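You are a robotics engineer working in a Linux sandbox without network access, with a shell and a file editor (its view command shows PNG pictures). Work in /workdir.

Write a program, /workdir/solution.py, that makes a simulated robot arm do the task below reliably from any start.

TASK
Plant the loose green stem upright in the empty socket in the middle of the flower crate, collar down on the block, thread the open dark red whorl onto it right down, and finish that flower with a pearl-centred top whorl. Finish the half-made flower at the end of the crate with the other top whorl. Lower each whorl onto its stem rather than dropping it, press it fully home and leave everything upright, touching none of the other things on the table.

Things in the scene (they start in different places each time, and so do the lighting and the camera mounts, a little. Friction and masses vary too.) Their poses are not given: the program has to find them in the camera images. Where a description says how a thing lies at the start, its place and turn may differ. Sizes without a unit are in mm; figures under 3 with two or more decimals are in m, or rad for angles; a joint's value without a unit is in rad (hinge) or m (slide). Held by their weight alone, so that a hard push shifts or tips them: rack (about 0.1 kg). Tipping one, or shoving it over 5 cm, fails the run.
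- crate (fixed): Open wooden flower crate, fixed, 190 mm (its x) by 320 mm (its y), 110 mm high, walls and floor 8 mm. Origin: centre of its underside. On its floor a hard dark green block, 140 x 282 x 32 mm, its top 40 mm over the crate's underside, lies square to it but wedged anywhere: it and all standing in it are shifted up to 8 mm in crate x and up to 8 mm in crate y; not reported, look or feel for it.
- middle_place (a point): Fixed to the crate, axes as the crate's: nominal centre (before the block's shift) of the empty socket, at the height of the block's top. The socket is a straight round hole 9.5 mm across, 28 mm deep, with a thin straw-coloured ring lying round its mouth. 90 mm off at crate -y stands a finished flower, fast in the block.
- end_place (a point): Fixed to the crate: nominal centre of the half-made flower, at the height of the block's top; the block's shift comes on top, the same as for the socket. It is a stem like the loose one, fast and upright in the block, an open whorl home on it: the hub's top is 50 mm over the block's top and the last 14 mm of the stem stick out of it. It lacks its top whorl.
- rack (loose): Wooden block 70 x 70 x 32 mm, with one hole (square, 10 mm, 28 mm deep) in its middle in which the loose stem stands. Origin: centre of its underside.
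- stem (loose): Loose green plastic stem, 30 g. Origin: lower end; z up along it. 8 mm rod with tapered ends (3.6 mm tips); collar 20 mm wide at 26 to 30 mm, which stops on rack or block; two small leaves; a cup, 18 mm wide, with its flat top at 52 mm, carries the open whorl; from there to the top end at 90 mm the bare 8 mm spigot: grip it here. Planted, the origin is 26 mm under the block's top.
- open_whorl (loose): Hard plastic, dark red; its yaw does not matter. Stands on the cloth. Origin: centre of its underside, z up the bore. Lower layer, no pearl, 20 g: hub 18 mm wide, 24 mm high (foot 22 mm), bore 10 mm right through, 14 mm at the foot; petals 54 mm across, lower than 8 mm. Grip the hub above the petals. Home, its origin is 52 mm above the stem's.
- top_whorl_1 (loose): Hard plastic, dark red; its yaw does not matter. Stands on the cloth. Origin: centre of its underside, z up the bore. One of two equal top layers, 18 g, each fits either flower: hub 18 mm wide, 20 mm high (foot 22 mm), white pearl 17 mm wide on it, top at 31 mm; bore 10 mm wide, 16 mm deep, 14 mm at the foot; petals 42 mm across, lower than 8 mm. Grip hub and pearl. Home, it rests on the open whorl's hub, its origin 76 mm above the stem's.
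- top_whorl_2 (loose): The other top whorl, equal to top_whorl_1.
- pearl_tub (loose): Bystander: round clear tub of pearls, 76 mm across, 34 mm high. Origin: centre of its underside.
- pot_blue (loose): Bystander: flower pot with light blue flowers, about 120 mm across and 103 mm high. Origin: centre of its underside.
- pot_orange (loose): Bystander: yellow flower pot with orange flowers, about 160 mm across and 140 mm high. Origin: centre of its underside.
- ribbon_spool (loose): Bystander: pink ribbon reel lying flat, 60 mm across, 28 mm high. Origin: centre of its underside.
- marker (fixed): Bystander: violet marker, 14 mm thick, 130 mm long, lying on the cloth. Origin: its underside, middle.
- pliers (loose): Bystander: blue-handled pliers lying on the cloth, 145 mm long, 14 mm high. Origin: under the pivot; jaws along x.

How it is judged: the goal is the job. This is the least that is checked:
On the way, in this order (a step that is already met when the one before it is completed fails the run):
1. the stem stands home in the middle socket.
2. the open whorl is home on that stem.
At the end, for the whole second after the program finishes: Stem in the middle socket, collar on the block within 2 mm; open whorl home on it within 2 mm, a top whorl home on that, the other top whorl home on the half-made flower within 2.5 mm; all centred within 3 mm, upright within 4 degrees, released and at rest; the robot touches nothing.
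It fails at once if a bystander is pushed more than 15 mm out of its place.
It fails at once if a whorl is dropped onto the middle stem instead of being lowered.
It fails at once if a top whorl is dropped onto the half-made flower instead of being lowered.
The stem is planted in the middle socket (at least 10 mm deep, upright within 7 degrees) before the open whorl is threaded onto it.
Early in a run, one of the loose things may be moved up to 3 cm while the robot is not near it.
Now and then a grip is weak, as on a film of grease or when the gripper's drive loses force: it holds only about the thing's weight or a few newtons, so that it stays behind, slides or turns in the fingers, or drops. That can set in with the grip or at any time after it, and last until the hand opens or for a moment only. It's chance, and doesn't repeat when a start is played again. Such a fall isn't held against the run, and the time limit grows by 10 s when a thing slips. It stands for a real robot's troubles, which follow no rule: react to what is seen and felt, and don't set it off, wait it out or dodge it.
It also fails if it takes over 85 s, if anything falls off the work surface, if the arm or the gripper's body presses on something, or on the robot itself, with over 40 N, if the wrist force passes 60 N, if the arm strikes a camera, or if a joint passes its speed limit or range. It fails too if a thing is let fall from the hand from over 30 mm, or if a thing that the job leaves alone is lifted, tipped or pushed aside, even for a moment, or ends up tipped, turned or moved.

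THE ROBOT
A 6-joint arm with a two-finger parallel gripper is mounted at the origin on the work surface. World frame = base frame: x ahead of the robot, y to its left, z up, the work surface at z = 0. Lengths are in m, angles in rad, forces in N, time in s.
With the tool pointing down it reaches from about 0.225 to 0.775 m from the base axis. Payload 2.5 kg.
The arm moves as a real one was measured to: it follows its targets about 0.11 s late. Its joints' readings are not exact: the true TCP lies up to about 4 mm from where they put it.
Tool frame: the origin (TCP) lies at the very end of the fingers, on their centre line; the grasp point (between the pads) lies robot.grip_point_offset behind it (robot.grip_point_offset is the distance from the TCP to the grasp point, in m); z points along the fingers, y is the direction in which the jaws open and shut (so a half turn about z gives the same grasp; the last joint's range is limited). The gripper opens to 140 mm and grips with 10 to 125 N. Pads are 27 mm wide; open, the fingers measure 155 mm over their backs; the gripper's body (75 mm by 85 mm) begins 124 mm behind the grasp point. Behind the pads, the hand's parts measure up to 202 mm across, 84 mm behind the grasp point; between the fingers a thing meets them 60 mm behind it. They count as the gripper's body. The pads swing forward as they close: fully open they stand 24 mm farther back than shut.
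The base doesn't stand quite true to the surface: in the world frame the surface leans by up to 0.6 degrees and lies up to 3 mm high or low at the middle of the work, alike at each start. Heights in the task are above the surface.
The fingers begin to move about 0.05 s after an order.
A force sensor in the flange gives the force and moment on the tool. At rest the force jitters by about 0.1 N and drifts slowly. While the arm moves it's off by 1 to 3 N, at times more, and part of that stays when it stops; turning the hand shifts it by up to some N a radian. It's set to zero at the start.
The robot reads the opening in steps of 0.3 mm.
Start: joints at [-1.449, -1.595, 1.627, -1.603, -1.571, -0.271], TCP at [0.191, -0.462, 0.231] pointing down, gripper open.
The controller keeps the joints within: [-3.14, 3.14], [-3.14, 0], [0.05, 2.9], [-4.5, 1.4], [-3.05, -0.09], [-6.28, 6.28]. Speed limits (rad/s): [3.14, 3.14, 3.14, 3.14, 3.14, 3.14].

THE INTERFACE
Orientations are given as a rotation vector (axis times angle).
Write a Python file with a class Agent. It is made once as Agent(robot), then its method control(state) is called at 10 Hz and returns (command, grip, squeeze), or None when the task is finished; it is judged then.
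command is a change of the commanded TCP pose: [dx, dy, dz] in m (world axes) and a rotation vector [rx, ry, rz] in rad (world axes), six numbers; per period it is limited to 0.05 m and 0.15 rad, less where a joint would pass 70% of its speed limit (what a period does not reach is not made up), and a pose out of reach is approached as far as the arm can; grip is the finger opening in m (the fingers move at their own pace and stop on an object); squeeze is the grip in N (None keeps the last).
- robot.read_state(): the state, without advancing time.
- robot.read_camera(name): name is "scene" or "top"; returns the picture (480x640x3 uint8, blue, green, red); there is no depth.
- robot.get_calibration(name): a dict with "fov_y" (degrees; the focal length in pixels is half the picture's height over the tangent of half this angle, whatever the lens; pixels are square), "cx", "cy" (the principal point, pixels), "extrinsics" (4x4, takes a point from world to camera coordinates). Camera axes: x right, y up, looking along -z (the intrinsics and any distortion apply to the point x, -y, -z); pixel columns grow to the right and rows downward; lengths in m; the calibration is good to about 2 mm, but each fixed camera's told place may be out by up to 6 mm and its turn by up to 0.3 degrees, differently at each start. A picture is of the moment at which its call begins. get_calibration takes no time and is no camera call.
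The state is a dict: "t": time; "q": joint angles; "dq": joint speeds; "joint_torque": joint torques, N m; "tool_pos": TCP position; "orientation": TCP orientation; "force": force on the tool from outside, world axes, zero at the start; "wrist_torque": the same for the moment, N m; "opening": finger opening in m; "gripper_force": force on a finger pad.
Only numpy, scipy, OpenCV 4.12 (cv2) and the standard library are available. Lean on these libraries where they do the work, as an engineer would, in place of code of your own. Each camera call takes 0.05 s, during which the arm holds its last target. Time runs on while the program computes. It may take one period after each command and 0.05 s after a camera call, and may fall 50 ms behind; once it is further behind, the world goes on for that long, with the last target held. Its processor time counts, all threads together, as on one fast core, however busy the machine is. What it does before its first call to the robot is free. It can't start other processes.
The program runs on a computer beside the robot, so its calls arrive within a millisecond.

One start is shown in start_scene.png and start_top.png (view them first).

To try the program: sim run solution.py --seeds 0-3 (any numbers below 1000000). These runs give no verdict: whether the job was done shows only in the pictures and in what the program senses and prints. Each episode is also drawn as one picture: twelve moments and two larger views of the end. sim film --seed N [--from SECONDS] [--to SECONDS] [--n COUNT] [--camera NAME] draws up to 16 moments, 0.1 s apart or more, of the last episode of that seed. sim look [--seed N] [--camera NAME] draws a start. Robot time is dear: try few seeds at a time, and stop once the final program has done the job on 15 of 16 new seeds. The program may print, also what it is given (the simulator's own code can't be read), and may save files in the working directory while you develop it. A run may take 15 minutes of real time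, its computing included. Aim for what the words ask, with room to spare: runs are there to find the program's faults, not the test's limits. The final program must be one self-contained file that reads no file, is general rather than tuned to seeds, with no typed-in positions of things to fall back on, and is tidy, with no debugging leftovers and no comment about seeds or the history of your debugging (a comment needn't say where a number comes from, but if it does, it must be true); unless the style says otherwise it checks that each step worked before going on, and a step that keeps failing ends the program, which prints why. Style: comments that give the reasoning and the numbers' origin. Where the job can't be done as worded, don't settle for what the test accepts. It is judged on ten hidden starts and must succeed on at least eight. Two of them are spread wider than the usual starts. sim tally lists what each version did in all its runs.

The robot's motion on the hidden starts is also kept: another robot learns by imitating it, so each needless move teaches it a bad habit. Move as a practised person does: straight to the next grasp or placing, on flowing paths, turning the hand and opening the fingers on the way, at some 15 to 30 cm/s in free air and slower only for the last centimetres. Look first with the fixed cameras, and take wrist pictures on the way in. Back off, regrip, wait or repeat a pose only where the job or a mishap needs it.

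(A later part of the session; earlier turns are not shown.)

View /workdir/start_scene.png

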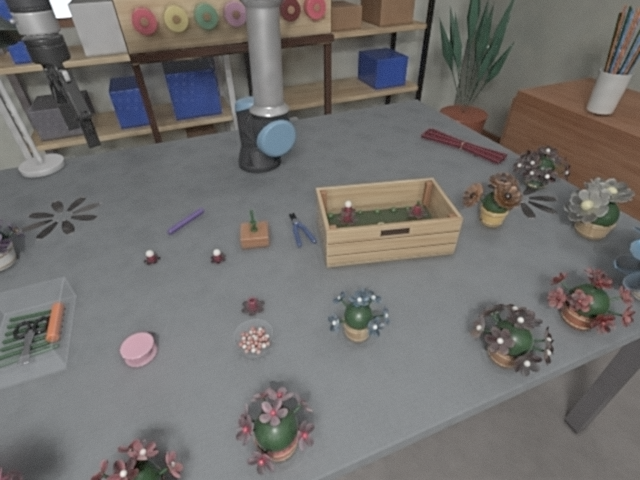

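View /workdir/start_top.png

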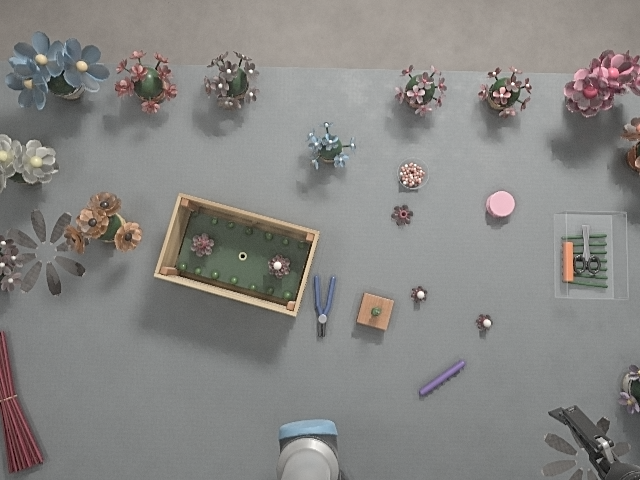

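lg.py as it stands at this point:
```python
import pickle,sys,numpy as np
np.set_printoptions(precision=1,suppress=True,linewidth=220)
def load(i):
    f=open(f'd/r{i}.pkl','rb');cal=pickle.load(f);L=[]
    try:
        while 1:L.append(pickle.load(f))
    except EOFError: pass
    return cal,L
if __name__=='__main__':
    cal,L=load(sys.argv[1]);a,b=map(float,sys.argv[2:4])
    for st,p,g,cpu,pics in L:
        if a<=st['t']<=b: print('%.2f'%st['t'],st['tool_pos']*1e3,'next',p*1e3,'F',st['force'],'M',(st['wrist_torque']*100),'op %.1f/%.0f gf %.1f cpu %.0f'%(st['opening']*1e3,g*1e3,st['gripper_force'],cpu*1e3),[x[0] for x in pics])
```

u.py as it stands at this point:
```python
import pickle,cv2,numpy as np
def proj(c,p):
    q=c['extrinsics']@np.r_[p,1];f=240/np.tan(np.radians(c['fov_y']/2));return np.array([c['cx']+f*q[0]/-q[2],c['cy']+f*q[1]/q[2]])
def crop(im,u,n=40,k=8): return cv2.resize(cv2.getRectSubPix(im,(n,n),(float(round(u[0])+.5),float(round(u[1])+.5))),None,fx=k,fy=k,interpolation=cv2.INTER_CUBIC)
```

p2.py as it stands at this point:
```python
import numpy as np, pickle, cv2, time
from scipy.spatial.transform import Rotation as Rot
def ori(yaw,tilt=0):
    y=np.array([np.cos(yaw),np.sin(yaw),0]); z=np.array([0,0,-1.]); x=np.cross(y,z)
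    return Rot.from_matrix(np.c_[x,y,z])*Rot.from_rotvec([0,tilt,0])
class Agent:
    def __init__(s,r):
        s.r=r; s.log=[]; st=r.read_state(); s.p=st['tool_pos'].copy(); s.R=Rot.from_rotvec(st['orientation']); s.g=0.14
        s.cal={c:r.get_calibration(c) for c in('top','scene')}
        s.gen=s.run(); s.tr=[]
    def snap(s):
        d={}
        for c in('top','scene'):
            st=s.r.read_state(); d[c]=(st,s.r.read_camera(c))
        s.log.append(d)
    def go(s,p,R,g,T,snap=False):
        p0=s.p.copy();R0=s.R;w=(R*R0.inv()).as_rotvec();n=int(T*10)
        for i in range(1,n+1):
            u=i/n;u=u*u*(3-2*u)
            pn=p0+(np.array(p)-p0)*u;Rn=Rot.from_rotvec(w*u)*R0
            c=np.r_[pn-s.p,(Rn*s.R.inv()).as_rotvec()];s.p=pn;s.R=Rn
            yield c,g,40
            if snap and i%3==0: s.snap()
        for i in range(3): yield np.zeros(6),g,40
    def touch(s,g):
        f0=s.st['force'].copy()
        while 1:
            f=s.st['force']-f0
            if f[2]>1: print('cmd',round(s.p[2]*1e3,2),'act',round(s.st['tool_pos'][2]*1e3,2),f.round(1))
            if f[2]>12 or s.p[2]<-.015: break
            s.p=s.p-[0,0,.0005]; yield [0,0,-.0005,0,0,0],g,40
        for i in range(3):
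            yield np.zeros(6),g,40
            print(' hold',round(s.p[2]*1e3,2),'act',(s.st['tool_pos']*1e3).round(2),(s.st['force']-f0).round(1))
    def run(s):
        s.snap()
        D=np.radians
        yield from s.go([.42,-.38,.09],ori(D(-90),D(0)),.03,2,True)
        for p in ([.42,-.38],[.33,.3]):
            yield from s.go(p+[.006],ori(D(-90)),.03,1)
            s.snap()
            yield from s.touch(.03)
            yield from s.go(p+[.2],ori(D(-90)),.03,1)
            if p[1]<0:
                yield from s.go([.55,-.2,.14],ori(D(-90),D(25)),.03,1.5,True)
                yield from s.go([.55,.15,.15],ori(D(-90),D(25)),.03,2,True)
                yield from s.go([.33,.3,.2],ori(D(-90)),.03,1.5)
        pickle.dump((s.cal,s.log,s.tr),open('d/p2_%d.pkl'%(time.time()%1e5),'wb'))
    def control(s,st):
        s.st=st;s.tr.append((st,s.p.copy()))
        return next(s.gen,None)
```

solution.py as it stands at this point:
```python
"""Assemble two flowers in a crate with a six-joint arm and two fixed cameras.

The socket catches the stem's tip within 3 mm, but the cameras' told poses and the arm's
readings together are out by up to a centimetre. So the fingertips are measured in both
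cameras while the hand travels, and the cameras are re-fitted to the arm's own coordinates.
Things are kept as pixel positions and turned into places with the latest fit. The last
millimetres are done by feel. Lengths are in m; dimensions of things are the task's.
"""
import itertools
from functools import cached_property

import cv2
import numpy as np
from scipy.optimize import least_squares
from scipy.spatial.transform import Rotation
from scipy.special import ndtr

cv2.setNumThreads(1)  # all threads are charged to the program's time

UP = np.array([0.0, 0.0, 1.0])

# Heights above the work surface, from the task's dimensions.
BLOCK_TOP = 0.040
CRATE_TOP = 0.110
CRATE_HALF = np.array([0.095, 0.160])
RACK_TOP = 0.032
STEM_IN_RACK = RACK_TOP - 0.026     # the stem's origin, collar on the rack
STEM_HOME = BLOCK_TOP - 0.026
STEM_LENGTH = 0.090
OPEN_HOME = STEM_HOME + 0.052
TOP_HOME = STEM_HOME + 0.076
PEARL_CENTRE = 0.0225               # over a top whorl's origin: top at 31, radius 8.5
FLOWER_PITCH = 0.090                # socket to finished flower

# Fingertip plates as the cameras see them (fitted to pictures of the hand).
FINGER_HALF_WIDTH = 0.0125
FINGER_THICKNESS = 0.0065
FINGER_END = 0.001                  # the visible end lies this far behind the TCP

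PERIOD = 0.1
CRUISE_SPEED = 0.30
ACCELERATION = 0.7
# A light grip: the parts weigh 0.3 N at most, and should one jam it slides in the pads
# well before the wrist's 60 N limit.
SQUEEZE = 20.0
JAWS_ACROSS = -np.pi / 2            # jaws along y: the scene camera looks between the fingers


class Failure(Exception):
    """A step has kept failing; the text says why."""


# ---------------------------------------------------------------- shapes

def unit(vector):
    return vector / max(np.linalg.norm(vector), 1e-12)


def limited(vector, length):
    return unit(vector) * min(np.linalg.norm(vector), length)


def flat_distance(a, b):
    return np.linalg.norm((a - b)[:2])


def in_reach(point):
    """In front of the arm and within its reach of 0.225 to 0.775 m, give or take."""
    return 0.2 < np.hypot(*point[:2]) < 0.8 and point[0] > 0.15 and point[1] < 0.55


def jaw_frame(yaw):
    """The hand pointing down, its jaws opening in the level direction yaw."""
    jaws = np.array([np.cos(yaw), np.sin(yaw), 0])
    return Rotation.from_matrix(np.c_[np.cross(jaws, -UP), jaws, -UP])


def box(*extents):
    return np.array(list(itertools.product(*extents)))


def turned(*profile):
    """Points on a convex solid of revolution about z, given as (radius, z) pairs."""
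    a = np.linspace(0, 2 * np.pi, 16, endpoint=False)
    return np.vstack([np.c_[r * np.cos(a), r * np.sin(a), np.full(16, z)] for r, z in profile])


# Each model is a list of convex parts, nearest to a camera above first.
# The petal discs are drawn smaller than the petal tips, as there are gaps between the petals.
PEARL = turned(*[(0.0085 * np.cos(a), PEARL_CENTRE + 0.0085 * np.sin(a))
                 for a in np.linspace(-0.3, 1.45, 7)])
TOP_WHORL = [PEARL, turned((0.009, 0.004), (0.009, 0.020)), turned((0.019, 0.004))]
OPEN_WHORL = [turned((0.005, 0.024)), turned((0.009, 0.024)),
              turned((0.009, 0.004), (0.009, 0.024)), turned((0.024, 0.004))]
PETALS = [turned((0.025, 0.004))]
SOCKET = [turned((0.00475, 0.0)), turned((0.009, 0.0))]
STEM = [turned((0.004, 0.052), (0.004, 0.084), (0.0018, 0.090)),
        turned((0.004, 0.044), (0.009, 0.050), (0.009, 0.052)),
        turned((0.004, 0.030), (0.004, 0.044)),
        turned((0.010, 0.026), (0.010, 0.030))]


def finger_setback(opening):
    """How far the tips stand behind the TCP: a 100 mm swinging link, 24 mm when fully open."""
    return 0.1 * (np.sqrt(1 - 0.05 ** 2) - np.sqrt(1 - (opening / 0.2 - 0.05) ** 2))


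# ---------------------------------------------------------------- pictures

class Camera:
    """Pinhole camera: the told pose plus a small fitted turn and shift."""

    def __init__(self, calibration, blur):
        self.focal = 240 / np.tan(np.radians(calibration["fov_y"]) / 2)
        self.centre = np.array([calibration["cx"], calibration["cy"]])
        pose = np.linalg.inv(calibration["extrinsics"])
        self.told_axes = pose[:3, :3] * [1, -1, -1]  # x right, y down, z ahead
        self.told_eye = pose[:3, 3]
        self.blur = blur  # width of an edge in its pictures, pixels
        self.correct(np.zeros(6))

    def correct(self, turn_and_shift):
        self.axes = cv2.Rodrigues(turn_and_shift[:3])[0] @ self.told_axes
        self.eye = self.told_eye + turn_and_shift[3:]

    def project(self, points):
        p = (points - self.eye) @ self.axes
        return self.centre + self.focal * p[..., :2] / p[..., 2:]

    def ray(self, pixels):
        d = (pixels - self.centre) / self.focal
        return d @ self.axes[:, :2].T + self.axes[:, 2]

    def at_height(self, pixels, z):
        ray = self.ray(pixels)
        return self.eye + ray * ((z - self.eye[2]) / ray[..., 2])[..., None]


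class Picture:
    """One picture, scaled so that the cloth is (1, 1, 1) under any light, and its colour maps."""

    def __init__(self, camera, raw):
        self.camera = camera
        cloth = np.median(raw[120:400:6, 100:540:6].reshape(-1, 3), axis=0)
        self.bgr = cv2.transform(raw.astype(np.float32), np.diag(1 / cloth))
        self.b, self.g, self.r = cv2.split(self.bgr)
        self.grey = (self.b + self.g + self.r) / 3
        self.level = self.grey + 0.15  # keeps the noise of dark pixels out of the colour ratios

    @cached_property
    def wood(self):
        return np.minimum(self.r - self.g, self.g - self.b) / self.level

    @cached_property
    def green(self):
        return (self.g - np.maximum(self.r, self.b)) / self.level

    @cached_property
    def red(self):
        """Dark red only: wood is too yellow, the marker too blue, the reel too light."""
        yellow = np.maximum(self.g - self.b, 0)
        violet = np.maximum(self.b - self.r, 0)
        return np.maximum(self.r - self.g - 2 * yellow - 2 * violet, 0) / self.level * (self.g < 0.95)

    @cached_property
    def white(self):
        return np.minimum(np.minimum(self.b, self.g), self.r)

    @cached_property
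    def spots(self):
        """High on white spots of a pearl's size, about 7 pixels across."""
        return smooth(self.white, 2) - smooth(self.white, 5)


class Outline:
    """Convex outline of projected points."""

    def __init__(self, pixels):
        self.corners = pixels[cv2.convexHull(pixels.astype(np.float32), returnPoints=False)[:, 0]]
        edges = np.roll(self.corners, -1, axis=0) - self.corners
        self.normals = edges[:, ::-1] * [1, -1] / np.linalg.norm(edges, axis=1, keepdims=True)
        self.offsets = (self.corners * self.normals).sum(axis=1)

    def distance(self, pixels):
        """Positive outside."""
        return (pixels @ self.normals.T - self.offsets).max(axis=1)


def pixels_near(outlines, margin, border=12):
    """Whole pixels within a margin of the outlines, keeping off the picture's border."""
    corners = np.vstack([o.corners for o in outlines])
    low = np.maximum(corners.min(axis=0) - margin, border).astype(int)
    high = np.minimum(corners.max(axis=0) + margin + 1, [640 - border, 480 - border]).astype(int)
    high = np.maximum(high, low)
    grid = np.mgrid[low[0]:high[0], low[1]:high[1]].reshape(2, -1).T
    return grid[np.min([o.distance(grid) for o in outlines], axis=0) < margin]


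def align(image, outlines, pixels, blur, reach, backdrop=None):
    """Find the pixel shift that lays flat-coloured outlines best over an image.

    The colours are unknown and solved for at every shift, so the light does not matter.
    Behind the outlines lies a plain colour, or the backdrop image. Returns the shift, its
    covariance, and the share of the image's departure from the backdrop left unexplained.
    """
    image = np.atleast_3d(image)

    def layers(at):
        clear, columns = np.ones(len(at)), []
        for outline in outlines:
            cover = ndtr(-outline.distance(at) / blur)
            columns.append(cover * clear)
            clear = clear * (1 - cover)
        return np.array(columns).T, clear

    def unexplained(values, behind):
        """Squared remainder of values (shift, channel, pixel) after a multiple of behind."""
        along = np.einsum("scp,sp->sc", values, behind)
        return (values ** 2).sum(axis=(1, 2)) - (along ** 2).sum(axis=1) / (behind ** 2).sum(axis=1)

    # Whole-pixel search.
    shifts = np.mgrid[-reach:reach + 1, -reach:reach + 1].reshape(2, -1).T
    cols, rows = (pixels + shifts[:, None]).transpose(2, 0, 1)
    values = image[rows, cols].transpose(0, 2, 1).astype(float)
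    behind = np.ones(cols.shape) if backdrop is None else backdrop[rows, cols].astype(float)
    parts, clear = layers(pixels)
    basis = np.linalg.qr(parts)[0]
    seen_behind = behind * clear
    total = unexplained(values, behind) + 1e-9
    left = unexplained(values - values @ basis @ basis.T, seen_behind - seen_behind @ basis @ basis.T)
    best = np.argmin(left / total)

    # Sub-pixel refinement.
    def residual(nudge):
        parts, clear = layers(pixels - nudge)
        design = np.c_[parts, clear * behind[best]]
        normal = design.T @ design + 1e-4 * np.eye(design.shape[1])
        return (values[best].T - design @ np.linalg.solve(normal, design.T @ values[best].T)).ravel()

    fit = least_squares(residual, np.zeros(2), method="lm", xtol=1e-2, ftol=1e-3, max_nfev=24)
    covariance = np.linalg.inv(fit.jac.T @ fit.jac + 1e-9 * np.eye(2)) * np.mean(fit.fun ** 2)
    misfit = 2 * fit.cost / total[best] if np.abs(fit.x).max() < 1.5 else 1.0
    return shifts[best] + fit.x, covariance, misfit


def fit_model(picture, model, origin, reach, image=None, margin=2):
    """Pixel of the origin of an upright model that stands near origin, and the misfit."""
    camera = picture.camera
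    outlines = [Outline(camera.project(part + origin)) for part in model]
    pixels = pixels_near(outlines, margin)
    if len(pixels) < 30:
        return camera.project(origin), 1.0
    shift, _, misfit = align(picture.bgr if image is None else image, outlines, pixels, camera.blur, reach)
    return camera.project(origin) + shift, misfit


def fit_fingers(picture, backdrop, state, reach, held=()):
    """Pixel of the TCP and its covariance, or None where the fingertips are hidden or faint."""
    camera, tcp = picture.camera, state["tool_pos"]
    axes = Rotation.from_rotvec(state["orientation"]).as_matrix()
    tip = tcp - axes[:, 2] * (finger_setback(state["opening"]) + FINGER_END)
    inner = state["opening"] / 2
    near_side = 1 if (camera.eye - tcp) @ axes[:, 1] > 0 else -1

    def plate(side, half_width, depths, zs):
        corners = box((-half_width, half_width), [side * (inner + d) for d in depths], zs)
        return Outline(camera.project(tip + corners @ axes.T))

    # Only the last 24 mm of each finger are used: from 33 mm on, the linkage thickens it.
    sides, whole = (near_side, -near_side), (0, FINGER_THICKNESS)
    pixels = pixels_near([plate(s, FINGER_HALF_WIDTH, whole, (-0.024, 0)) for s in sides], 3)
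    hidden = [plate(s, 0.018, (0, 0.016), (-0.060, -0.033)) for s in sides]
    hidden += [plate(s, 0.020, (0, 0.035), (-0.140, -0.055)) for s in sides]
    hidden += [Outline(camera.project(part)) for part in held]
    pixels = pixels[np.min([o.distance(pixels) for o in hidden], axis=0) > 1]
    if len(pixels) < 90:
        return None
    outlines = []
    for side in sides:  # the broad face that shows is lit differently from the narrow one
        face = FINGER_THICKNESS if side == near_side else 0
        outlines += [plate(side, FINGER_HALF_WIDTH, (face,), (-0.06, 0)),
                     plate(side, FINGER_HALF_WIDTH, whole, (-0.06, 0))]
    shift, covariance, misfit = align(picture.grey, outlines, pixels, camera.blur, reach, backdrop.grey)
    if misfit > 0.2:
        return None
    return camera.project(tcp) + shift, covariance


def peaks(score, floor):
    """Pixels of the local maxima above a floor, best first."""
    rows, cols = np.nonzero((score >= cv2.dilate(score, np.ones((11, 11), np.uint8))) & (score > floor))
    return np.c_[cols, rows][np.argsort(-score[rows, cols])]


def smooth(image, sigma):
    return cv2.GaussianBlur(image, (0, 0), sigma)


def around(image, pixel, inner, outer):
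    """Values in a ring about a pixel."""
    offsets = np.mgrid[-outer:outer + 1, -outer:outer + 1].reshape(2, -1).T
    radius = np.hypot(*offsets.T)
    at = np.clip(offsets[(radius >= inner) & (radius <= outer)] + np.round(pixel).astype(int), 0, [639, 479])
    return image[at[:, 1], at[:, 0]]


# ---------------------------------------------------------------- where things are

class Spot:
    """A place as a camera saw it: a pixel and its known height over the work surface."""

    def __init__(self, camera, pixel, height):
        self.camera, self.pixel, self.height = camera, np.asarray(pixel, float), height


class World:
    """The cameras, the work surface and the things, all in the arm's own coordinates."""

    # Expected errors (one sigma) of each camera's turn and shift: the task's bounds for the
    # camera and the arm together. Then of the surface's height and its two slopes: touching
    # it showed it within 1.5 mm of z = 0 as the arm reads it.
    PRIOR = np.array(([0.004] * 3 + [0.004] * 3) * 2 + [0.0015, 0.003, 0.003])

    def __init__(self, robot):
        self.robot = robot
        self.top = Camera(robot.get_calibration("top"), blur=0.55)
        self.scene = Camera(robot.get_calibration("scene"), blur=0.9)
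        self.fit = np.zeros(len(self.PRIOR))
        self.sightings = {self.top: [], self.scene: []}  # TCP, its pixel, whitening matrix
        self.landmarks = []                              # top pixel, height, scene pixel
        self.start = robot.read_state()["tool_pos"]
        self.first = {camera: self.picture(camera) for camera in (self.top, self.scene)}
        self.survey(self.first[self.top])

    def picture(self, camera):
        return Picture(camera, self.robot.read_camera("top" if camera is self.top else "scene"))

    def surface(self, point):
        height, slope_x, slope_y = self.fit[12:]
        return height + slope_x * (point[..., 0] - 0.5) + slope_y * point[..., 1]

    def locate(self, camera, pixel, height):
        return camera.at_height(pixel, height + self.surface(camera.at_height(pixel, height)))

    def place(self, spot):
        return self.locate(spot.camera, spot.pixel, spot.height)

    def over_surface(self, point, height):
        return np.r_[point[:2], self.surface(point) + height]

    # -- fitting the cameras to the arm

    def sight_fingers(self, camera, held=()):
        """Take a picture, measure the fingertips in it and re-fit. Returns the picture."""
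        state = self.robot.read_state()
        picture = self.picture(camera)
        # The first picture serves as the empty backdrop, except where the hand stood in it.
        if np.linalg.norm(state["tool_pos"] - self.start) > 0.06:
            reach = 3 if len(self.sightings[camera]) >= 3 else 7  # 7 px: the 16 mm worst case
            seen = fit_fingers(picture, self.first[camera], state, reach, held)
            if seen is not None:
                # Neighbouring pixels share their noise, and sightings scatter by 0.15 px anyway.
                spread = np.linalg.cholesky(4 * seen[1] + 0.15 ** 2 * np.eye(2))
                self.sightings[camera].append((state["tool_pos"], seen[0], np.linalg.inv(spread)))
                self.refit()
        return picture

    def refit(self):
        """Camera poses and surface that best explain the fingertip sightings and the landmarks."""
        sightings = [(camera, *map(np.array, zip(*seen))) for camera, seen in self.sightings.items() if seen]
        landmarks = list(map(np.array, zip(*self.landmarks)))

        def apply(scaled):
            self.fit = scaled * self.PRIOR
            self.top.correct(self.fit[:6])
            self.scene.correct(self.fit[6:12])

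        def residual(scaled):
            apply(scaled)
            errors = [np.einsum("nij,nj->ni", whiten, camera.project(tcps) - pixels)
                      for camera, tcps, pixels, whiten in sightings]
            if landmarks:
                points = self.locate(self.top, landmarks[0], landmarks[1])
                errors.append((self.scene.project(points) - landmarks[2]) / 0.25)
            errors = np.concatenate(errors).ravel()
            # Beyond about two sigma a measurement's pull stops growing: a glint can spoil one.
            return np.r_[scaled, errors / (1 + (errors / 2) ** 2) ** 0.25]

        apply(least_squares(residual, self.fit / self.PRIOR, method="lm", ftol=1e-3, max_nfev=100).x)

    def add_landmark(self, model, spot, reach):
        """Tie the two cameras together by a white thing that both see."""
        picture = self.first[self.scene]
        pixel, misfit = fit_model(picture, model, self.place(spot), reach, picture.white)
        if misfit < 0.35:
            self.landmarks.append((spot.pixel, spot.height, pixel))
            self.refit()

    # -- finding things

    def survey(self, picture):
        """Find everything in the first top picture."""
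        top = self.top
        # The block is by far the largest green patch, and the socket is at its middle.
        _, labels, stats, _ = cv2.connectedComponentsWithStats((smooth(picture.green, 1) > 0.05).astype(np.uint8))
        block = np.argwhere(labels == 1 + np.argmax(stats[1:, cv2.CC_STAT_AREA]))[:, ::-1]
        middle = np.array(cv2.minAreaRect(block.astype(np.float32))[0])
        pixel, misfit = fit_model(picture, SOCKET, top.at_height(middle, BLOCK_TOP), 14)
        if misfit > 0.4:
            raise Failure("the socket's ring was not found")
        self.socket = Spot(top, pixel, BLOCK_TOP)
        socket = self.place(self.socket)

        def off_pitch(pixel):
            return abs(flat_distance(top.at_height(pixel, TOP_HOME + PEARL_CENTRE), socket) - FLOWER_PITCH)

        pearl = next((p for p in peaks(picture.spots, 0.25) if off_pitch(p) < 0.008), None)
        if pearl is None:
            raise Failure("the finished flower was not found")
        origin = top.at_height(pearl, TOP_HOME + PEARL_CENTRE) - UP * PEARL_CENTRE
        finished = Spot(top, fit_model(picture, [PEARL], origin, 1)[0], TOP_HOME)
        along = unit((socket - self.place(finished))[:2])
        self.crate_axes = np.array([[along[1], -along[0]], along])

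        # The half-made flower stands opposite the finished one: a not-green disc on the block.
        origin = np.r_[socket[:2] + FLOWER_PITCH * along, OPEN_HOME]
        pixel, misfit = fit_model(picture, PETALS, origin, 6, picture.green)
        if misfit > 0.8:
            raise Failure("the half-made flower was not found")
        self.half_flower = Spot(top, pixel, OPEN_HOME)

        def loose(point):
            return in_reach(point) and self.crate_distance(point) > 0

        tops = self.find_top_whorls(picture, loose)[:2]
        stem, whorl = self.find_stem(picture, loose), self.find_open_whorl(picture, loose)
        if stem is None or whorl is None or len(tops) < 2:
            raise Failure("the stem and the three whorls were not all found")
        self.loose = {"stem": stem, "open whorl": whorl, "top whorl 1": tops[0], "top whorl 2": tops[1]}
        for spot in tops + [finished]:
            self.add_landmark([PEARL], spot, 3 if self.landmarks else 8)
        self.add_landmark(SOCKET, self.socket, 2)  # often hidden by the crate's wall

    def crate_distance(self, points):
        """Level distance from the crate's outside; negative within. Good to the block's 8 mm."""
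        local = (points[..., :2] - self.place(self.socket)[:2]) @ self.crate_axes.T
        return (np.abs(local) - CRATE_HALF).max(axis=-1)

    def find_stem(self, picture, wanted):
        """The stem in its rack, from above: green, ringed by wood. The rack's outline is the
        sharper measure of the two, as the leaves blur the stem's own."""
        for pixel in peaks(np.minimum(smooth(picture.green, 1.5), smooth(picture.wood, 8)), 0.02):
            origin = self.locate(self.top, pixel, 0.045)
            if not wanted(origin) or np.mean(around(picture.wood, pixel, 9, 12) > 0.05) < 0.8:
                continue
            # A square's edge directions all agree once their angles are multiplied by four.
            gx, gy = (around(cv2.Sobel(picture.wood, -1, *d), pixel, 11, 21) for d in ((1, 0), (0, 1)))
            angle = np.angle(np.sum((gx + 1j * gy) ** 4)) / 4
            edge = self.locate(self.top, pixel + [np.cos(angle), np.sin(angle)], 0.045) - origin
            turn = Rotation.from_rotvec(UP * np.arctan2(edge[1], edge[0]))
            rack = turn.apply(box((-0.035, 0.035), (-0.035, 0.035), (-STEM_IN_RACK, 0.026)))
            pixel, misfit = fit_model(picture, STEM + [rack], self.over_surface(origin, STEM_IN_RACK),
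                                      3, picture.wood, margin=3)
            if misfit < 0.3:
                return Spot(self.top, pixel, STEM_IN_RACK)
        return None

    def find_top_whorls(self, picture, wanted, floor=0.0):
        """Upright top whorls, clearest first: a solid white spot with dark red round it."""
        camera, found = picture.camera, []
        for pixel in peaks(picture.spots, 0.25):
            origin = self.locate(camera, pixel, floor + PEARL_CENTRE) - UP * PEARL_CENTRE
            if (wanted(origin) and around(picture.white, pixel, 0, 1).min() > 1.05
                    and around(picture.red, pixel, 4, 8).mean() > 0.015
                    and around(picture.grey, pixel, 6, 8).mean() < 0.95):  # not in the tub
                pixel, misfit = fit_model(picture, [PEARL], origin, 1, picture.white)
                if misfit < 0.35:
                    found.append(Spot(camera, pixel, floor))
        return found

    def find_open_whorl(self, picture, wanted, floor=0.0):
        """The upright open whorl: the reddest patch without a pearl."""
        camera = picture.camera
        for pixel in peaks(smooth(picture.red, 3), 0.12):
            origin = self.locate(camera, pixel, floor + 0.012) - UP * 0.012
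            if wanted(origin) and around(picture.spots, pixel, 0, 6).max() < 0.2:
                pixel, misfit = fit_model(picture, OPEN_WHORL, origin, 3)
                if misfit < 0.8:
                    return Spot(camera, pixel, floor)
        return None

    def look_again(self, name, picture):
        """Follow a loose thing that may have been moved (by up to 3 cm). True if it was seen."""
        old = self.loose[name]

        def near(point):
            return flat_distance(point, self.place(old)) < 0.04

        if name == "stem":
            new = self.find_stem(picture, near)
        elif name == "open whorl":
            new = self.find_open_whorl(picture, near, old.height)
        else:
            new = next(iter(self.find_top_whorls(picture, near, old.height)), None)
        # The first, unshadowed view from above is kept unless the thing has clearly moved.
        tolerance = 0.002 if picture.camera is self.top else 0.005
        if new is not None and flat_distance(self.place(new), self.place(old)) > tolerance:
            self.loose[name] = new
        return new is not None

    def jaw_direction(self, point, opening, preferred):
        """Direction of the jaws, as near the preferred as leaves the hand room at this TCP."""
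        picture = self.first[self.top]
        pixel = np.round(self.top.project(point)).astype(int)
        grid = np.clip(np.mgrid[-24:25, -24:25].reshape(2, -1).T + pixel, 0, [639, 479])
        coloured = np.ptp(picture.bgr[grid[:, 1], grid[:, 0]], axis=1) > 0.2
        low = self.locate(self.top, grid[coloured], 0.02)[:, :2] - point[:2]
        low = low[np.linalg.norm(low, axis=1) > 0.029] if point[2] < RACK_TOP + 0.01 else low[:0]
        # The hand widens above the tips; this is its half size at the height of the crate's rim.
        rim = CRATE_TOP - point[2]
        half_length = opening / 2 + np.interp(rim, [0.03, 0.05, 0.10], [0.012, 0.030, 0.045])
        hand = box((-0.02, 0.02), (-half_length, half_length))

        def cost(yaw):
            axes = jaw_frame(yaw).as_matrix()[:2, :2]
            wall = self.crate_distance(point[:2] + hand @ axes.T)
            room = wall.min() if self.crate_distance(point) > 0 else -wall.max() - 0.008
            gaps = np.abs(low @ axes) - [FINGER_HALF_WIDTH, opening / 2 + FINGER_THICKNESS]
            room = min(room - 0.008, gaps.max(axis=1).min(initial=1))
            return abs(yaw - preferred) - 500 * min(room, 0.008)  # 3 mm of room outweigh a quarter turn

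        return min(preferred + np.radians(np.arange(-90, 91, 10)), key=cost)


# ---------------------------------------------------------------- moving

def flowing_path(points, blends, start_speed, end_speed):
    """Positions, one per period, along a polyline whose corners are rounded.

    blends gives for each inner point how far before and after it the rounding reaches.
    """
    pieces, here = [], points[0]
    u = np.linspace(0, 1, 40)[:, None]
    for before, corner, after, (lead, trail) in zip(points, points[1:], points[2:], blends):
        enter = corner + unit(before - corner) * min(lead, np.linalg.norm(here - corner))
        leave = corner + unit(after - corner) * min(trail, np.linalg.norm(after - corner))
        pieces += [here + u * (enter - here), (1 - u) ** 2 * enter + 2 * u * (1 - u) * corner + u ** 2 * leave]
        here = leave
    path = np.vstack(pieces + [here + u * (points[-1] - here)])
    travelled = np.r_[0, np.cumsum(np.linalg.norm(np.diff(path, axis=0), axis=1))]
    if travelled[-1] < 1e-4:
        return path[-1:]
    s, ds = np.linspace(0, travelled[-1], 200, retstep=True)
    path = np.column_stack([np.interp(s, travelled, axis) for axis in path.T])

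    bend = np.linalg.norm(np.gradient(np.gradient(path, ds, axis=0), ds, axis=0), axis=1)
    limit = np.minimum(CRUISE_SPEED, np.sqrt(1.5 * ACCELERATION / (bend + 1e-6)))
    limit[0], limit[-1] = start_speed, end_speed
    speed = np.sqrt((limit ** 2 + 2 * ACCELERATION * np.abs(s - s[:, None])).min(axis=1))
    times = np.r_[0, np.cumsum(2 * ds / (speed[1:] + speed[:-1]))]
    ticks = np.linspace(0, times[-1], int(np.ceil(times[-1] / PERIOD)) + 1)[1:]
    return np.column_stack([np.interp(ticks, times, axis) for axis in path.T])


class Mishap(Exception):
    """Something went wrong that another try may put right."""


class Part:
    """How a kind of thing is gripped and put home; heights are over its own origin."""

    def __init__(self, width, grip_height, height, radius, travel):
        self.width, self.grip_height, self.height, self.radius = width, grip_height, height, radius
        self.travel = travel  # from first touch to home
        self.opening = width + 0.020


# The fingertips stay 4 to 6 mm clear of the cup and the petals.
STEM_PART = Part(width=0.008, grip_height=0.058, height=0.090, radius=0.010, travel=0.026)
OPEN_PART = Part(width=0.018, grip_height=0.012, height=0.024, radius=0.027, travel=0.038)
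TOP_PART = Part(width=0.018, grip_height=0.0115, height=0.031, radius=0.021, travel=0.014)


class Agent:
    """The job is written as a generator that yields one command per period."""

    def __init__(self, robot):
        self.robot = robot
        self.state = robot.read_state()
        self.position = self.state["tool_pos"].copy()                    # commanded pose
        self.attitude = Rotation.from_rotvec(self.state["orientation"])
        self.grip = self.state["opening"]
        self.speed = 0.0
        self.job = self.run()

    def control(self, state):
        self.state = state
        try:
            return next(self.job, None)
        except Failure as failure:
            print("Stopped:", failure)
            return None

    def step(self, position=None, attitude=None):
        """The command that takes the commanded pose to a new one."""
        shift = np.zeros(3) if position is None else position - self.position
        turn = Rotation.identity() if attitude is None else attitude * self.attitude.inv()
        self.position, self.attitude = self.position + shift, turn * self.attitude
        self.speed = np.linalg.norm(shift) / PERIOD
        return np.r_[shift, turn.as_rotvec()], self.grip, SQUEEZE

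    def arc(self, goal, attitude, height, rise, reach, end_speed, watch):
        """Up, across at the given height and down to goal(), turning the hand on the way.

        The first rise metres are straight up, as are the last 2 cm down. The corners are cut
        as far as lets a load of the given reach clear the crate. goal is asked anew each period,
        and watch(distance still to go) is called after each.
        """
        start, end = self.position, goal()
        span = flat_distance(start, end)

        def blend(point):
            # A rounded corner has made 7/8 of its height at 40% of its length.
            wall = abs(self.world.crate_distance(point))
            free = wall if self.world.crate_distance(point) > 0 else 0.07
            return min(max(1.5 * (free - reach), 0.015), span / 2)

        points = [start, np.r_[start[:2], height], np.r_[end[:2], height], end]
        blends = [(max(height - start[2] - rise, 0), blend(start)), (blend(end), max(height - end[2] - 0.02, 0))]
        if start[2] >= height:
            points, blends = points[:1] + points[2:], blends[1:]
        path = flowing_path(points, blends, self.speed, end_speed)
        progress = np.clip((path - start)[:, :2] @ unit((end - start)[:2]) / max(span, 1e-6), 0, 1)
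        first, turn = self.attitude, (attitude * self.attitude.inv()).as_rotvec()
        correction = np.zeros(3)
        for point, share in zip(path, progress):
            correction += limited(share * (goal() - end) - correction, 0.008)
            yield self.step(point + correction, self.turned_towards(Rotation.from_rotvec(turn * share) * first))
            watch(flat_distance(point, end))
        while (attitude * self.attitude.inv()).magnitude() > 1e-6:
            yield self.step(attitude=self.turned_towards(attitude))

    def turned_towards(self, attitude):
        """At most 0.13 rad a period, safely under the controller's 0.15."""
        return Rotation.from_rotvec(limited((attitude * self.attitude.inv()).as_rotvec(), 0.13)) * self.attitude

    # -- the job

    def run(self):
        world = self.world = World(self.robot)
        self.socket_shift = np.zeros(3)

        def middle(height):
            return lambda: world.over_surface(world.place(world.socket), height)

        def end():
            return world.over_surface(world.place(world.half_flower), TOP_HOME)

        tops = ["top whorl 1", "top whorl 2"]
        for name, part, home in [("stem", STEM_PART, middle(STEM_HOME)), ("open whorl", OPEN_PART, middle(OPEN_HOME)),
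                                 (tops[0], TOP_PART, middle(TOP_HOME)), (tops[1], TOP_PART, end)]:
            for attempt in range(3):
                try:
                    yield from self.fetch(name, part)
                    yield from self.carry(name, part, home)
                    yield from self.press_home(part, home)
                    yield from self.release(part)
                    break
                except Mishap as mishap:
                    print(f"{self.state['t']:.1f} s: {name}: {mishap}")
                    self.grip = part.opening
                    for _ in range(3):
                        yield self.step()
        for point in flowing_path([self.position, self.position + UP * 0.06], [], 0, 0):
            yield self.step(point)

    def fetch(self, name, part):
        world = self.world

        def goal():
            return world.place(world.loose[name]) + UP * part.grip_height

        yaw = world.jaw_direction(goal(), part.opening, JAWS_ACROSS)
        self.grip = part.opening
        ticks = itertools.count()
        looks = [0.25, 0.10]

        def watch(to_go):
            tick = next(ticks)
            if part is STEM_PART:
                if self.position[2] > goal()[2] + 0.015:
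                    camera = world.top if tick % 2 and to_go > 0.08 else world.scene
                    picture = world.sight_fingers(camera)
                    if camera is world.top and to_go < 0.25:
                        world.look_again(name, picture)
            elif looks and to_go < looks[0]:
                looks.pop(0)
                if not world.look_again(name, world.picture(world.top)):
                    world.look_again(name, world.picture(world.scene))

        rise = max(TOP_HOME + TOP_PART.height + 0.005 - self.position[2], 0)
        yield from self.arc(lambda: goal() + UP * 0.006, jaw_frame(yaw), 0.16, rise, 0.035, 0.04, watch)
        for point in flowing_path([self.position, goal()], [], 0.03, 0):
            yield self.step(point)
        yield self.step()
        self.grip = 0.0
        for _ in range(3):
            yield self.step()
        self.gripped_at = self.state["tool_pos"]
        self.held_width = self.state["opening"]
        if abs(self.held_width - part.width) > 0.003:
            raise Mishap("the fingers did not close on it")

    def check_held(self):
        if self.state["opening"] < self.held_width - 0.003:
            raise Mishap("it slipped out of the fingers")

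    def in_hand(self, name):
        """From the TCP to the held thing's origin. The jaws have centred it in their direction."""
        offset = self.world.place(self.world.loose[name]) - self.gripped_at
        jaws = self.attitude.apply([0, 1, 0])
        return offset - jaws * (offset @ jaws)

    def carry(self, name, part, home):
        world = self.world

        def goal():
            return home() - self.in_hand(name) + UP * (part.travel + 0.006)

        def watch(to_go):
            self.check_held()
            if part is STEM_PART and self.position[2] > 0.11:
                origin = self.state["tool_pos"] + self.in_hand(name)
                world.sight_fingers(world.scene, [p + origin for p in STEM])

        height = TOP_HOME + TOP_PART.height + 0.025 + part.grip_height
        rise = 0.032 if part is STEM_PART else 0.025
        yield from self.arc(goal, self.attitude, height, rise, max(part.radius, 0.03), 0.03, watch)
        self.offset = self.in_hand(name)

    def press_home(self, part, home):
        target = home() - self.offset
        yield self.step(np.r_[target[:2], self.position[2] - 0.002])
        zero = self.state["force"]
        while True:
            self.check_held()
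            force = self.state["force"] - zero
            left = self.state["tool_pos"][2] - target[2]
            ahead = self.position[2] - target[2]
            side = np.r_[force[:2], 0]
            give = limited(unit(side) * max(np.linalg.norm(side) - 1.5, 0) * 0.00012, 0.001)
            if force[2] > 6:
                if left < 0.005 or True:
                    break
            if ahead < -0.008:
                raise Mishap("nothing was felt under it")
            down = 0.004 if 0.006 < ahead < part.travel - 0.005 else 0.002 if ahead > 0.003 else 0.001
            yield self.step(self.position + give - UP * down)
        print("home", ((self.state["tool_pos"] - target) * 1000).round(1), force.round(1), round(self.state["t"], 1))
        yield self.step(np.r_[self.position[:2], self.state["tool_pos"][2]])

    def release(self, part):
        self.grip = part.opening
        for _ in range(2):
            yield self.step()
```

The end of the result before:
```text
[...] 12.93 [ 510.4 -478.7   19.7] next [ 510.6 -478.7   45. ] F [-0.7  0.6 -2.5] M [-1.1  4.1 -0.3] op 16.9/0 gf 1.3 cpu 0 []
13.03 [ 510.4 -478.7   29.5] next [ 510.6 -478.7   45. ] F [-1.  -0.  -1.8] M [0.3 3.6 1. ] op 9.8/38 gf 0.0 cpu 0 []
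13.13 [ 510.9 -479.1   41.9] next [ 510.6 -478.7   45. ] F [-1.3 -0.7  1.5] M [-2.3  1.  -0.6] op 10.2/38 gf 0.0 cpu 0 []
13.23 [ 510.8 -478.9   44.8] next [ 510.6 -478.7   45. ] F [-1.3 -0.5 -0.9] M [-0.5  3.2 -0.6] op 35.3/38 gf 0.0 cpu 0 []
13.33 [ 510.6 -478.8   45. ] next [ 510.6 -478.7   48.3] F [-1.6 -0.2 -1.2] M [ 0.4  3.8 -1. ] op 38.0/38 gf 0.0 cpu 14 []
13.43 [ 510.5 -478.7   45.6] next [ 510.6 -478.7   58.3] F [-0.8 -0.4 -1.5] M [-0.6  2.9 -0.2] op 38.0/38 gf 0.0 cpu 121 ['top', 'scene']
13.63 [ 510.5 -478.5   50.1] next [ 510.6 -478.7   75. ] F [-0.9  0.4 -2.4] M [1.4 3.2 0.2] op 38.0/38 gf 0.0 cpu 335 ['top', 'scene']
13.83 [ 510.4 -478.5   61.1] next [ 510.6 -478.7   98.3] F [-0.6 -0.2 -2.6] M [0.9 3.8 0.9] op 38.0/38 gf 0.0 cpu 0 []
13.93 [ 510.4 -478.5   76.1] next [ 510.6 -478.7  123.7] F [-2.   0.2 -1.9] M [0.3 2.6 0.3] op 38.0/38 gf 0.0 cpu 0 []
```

```bash
cd /workdir; python3 - <<'E'
from lg import *
from u import *
cal,L=load('2194685')
im=L[0][4][0][2].copy()
for p in [(.3,-.4),(.48,-.46),(.45,-.16),(.66,-.19),(.30,-.12),(.42,.2)]: cv2.circle(im,tuple(proj(cal['top'],[*p,0]).astype(int)),10,(0,0,255),1)
T=[]
for i in('2194685','2194682'):
  cal,L=load(i);P=[p for l in L for p in l[4] if p[0]=='scene' and p[1]['opening']<.01]
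  T.append(np.hstack([crop(p[2],proj(cal['scene'],p[1]['tool_pos']-[0,0,.015]),66,3) for p in P[:16:2]]))
T=np.vstack(T);cv2.imwrite('m.png',np.vstack([T,np.pad(im,((0,0),(0,T.shape[1]-640),(0,0)))]))
E
```

View /workdir/m.png

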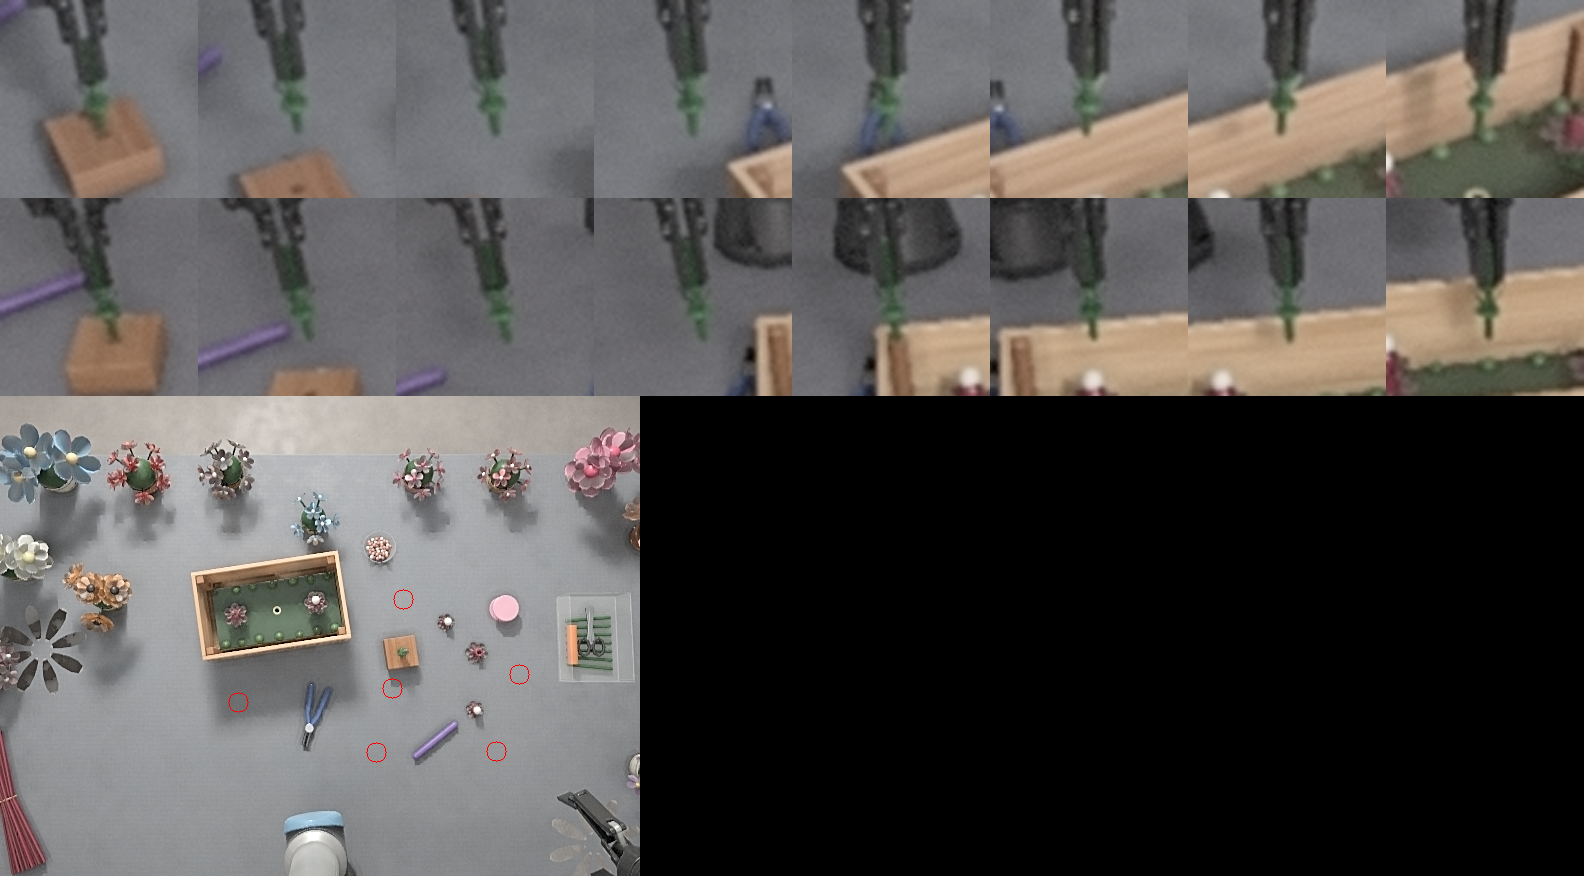

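```bash
cd /workdir; python3 - <<'E'
s=open('p2.py').read()
a=s.index('    def run(s)');b=s.index('    def control')
s=s[:a]+'''    def run(s):
        D=np.radians
        for p in [[.3,-.4],[.48,-.46],[.66,-.19],[.44,-.16],[.30,-.12],[.42,.2]]:
            yield from s.go(p+[.16],ori(D(-90)),.018,1.2)
            yield from s.go(p+[.005],ori(D(-90)),.018,1)
            yield from s.touch(.018)
            yield from s.go(p+[.16],ori(D(-90)),.018,.8)
'''+s[b:]
s=s.replace('f[2]>12','f[2]>3').replace('range(3):\n            yield np.zeros(6),g,40\n','range(1):\n            yield np.zeros(6),g,40\n')
open('p3.py','w').write(s)
s=open('solution.py').read()
s+='''
class Agent(Agent):
    def run(self):
        world = self.world = World(self.robot)
        for name,part,d in [("stem",STEM_PART,.2),("open whorl",OPEN_PART,.25),("top whorl 1",TOP_PART,.22),("top whorl 2",TOP_PART,.06)]:
            yield from self.fetch(name,part)
            home=lambda: world.over_surface(world.place(world.socket), .1)
            try:
                for c in self.carry(name,part,home):
                    if flat_distance(self.position,home())<d and self.position[2]>.1: break
                    yield c
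            except Mishap: pass
            self.grip=.03
            for _ in range(8): yield self.step()
'''
open('drop.py','w').write(s+open('dev_tail.py').read())
E
(sim run p3.py --seeds 0; sim run drop.py --seeds 4-5)
```

```text
seed 0: ran (30.8 s)
  peaks (forces smoothed over 0.04 s; joint_speed as a share of its limit): {'wrist_N': 23.46, 'joint_speed': 0.41}
  printed:
    cmd 1.5 act 2.06 [-1.3  2.1  5.8]
     hold 1.5 act [ 300.03 -400.11    1.96] [-3.   4.6 11.6]
    cmd 0.5 act 1.16 [-1.7  2.1  5.8]
     hold 0.5 act [ 480.05 -460.08    1.09] [-2.4  3.8  9. ]
    cmd -1.0 act -0.19 [-3.   0.7  7. ]
     hold -1.0 act [ 6.6008e+02 -1.9005e+02 -2.6000e-01] [-4.3  1.3  9.9]
    cmd 0.5 act 1.13 [-2.5  2.2  9.6]
     hold 0.5 act [ 440.09 -160.09    1.03] [-5.3  4.1 16.3]
    cmd 1.5 act 2.13 [-4.1  2.8 12.7]
     hold 1.5 act [ 300.11 -120.17    2.  ] [-7.3  5.9 22.8]
    cmd -0.5 act 0.08 [-3.   0.   6.8]
     hold -0.5 act [ 4.2010e+02  2.0002e+02 -4.0000e-02] [-6.1 -1.  13.8]
seed 0 drawn, picture: /workdir/pics/film_35_0.png
1 run
seed 4: stopped at 7.74 s: the force at the wrist passed 60 N (7.74 s, 0.18 s of it while the program computed)
  peaks (forces smoothed over 0.04 s; joint_speed as a share of its limit): {'wrist_N': 60.62, 'joint_speed': 0.2}
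  printed:
    log 2201578
seed 5: stopped at 8.73 s: the force at the wrist passed 60 N (8.73 s, 0.44 s of it while the program computed)
  peaks (forces smoothed over 0.04 s; joint_speed as a share of its limit): {'wrist_N': 62.5, 'joint_speed': 0.18}
  printed:
    log 2201569
seed 4 drawn, picture: /workdir/pics/film_37_4.png
seed 5 drawn, picture: /workdir/pics/film_37_5.png
2 run
```

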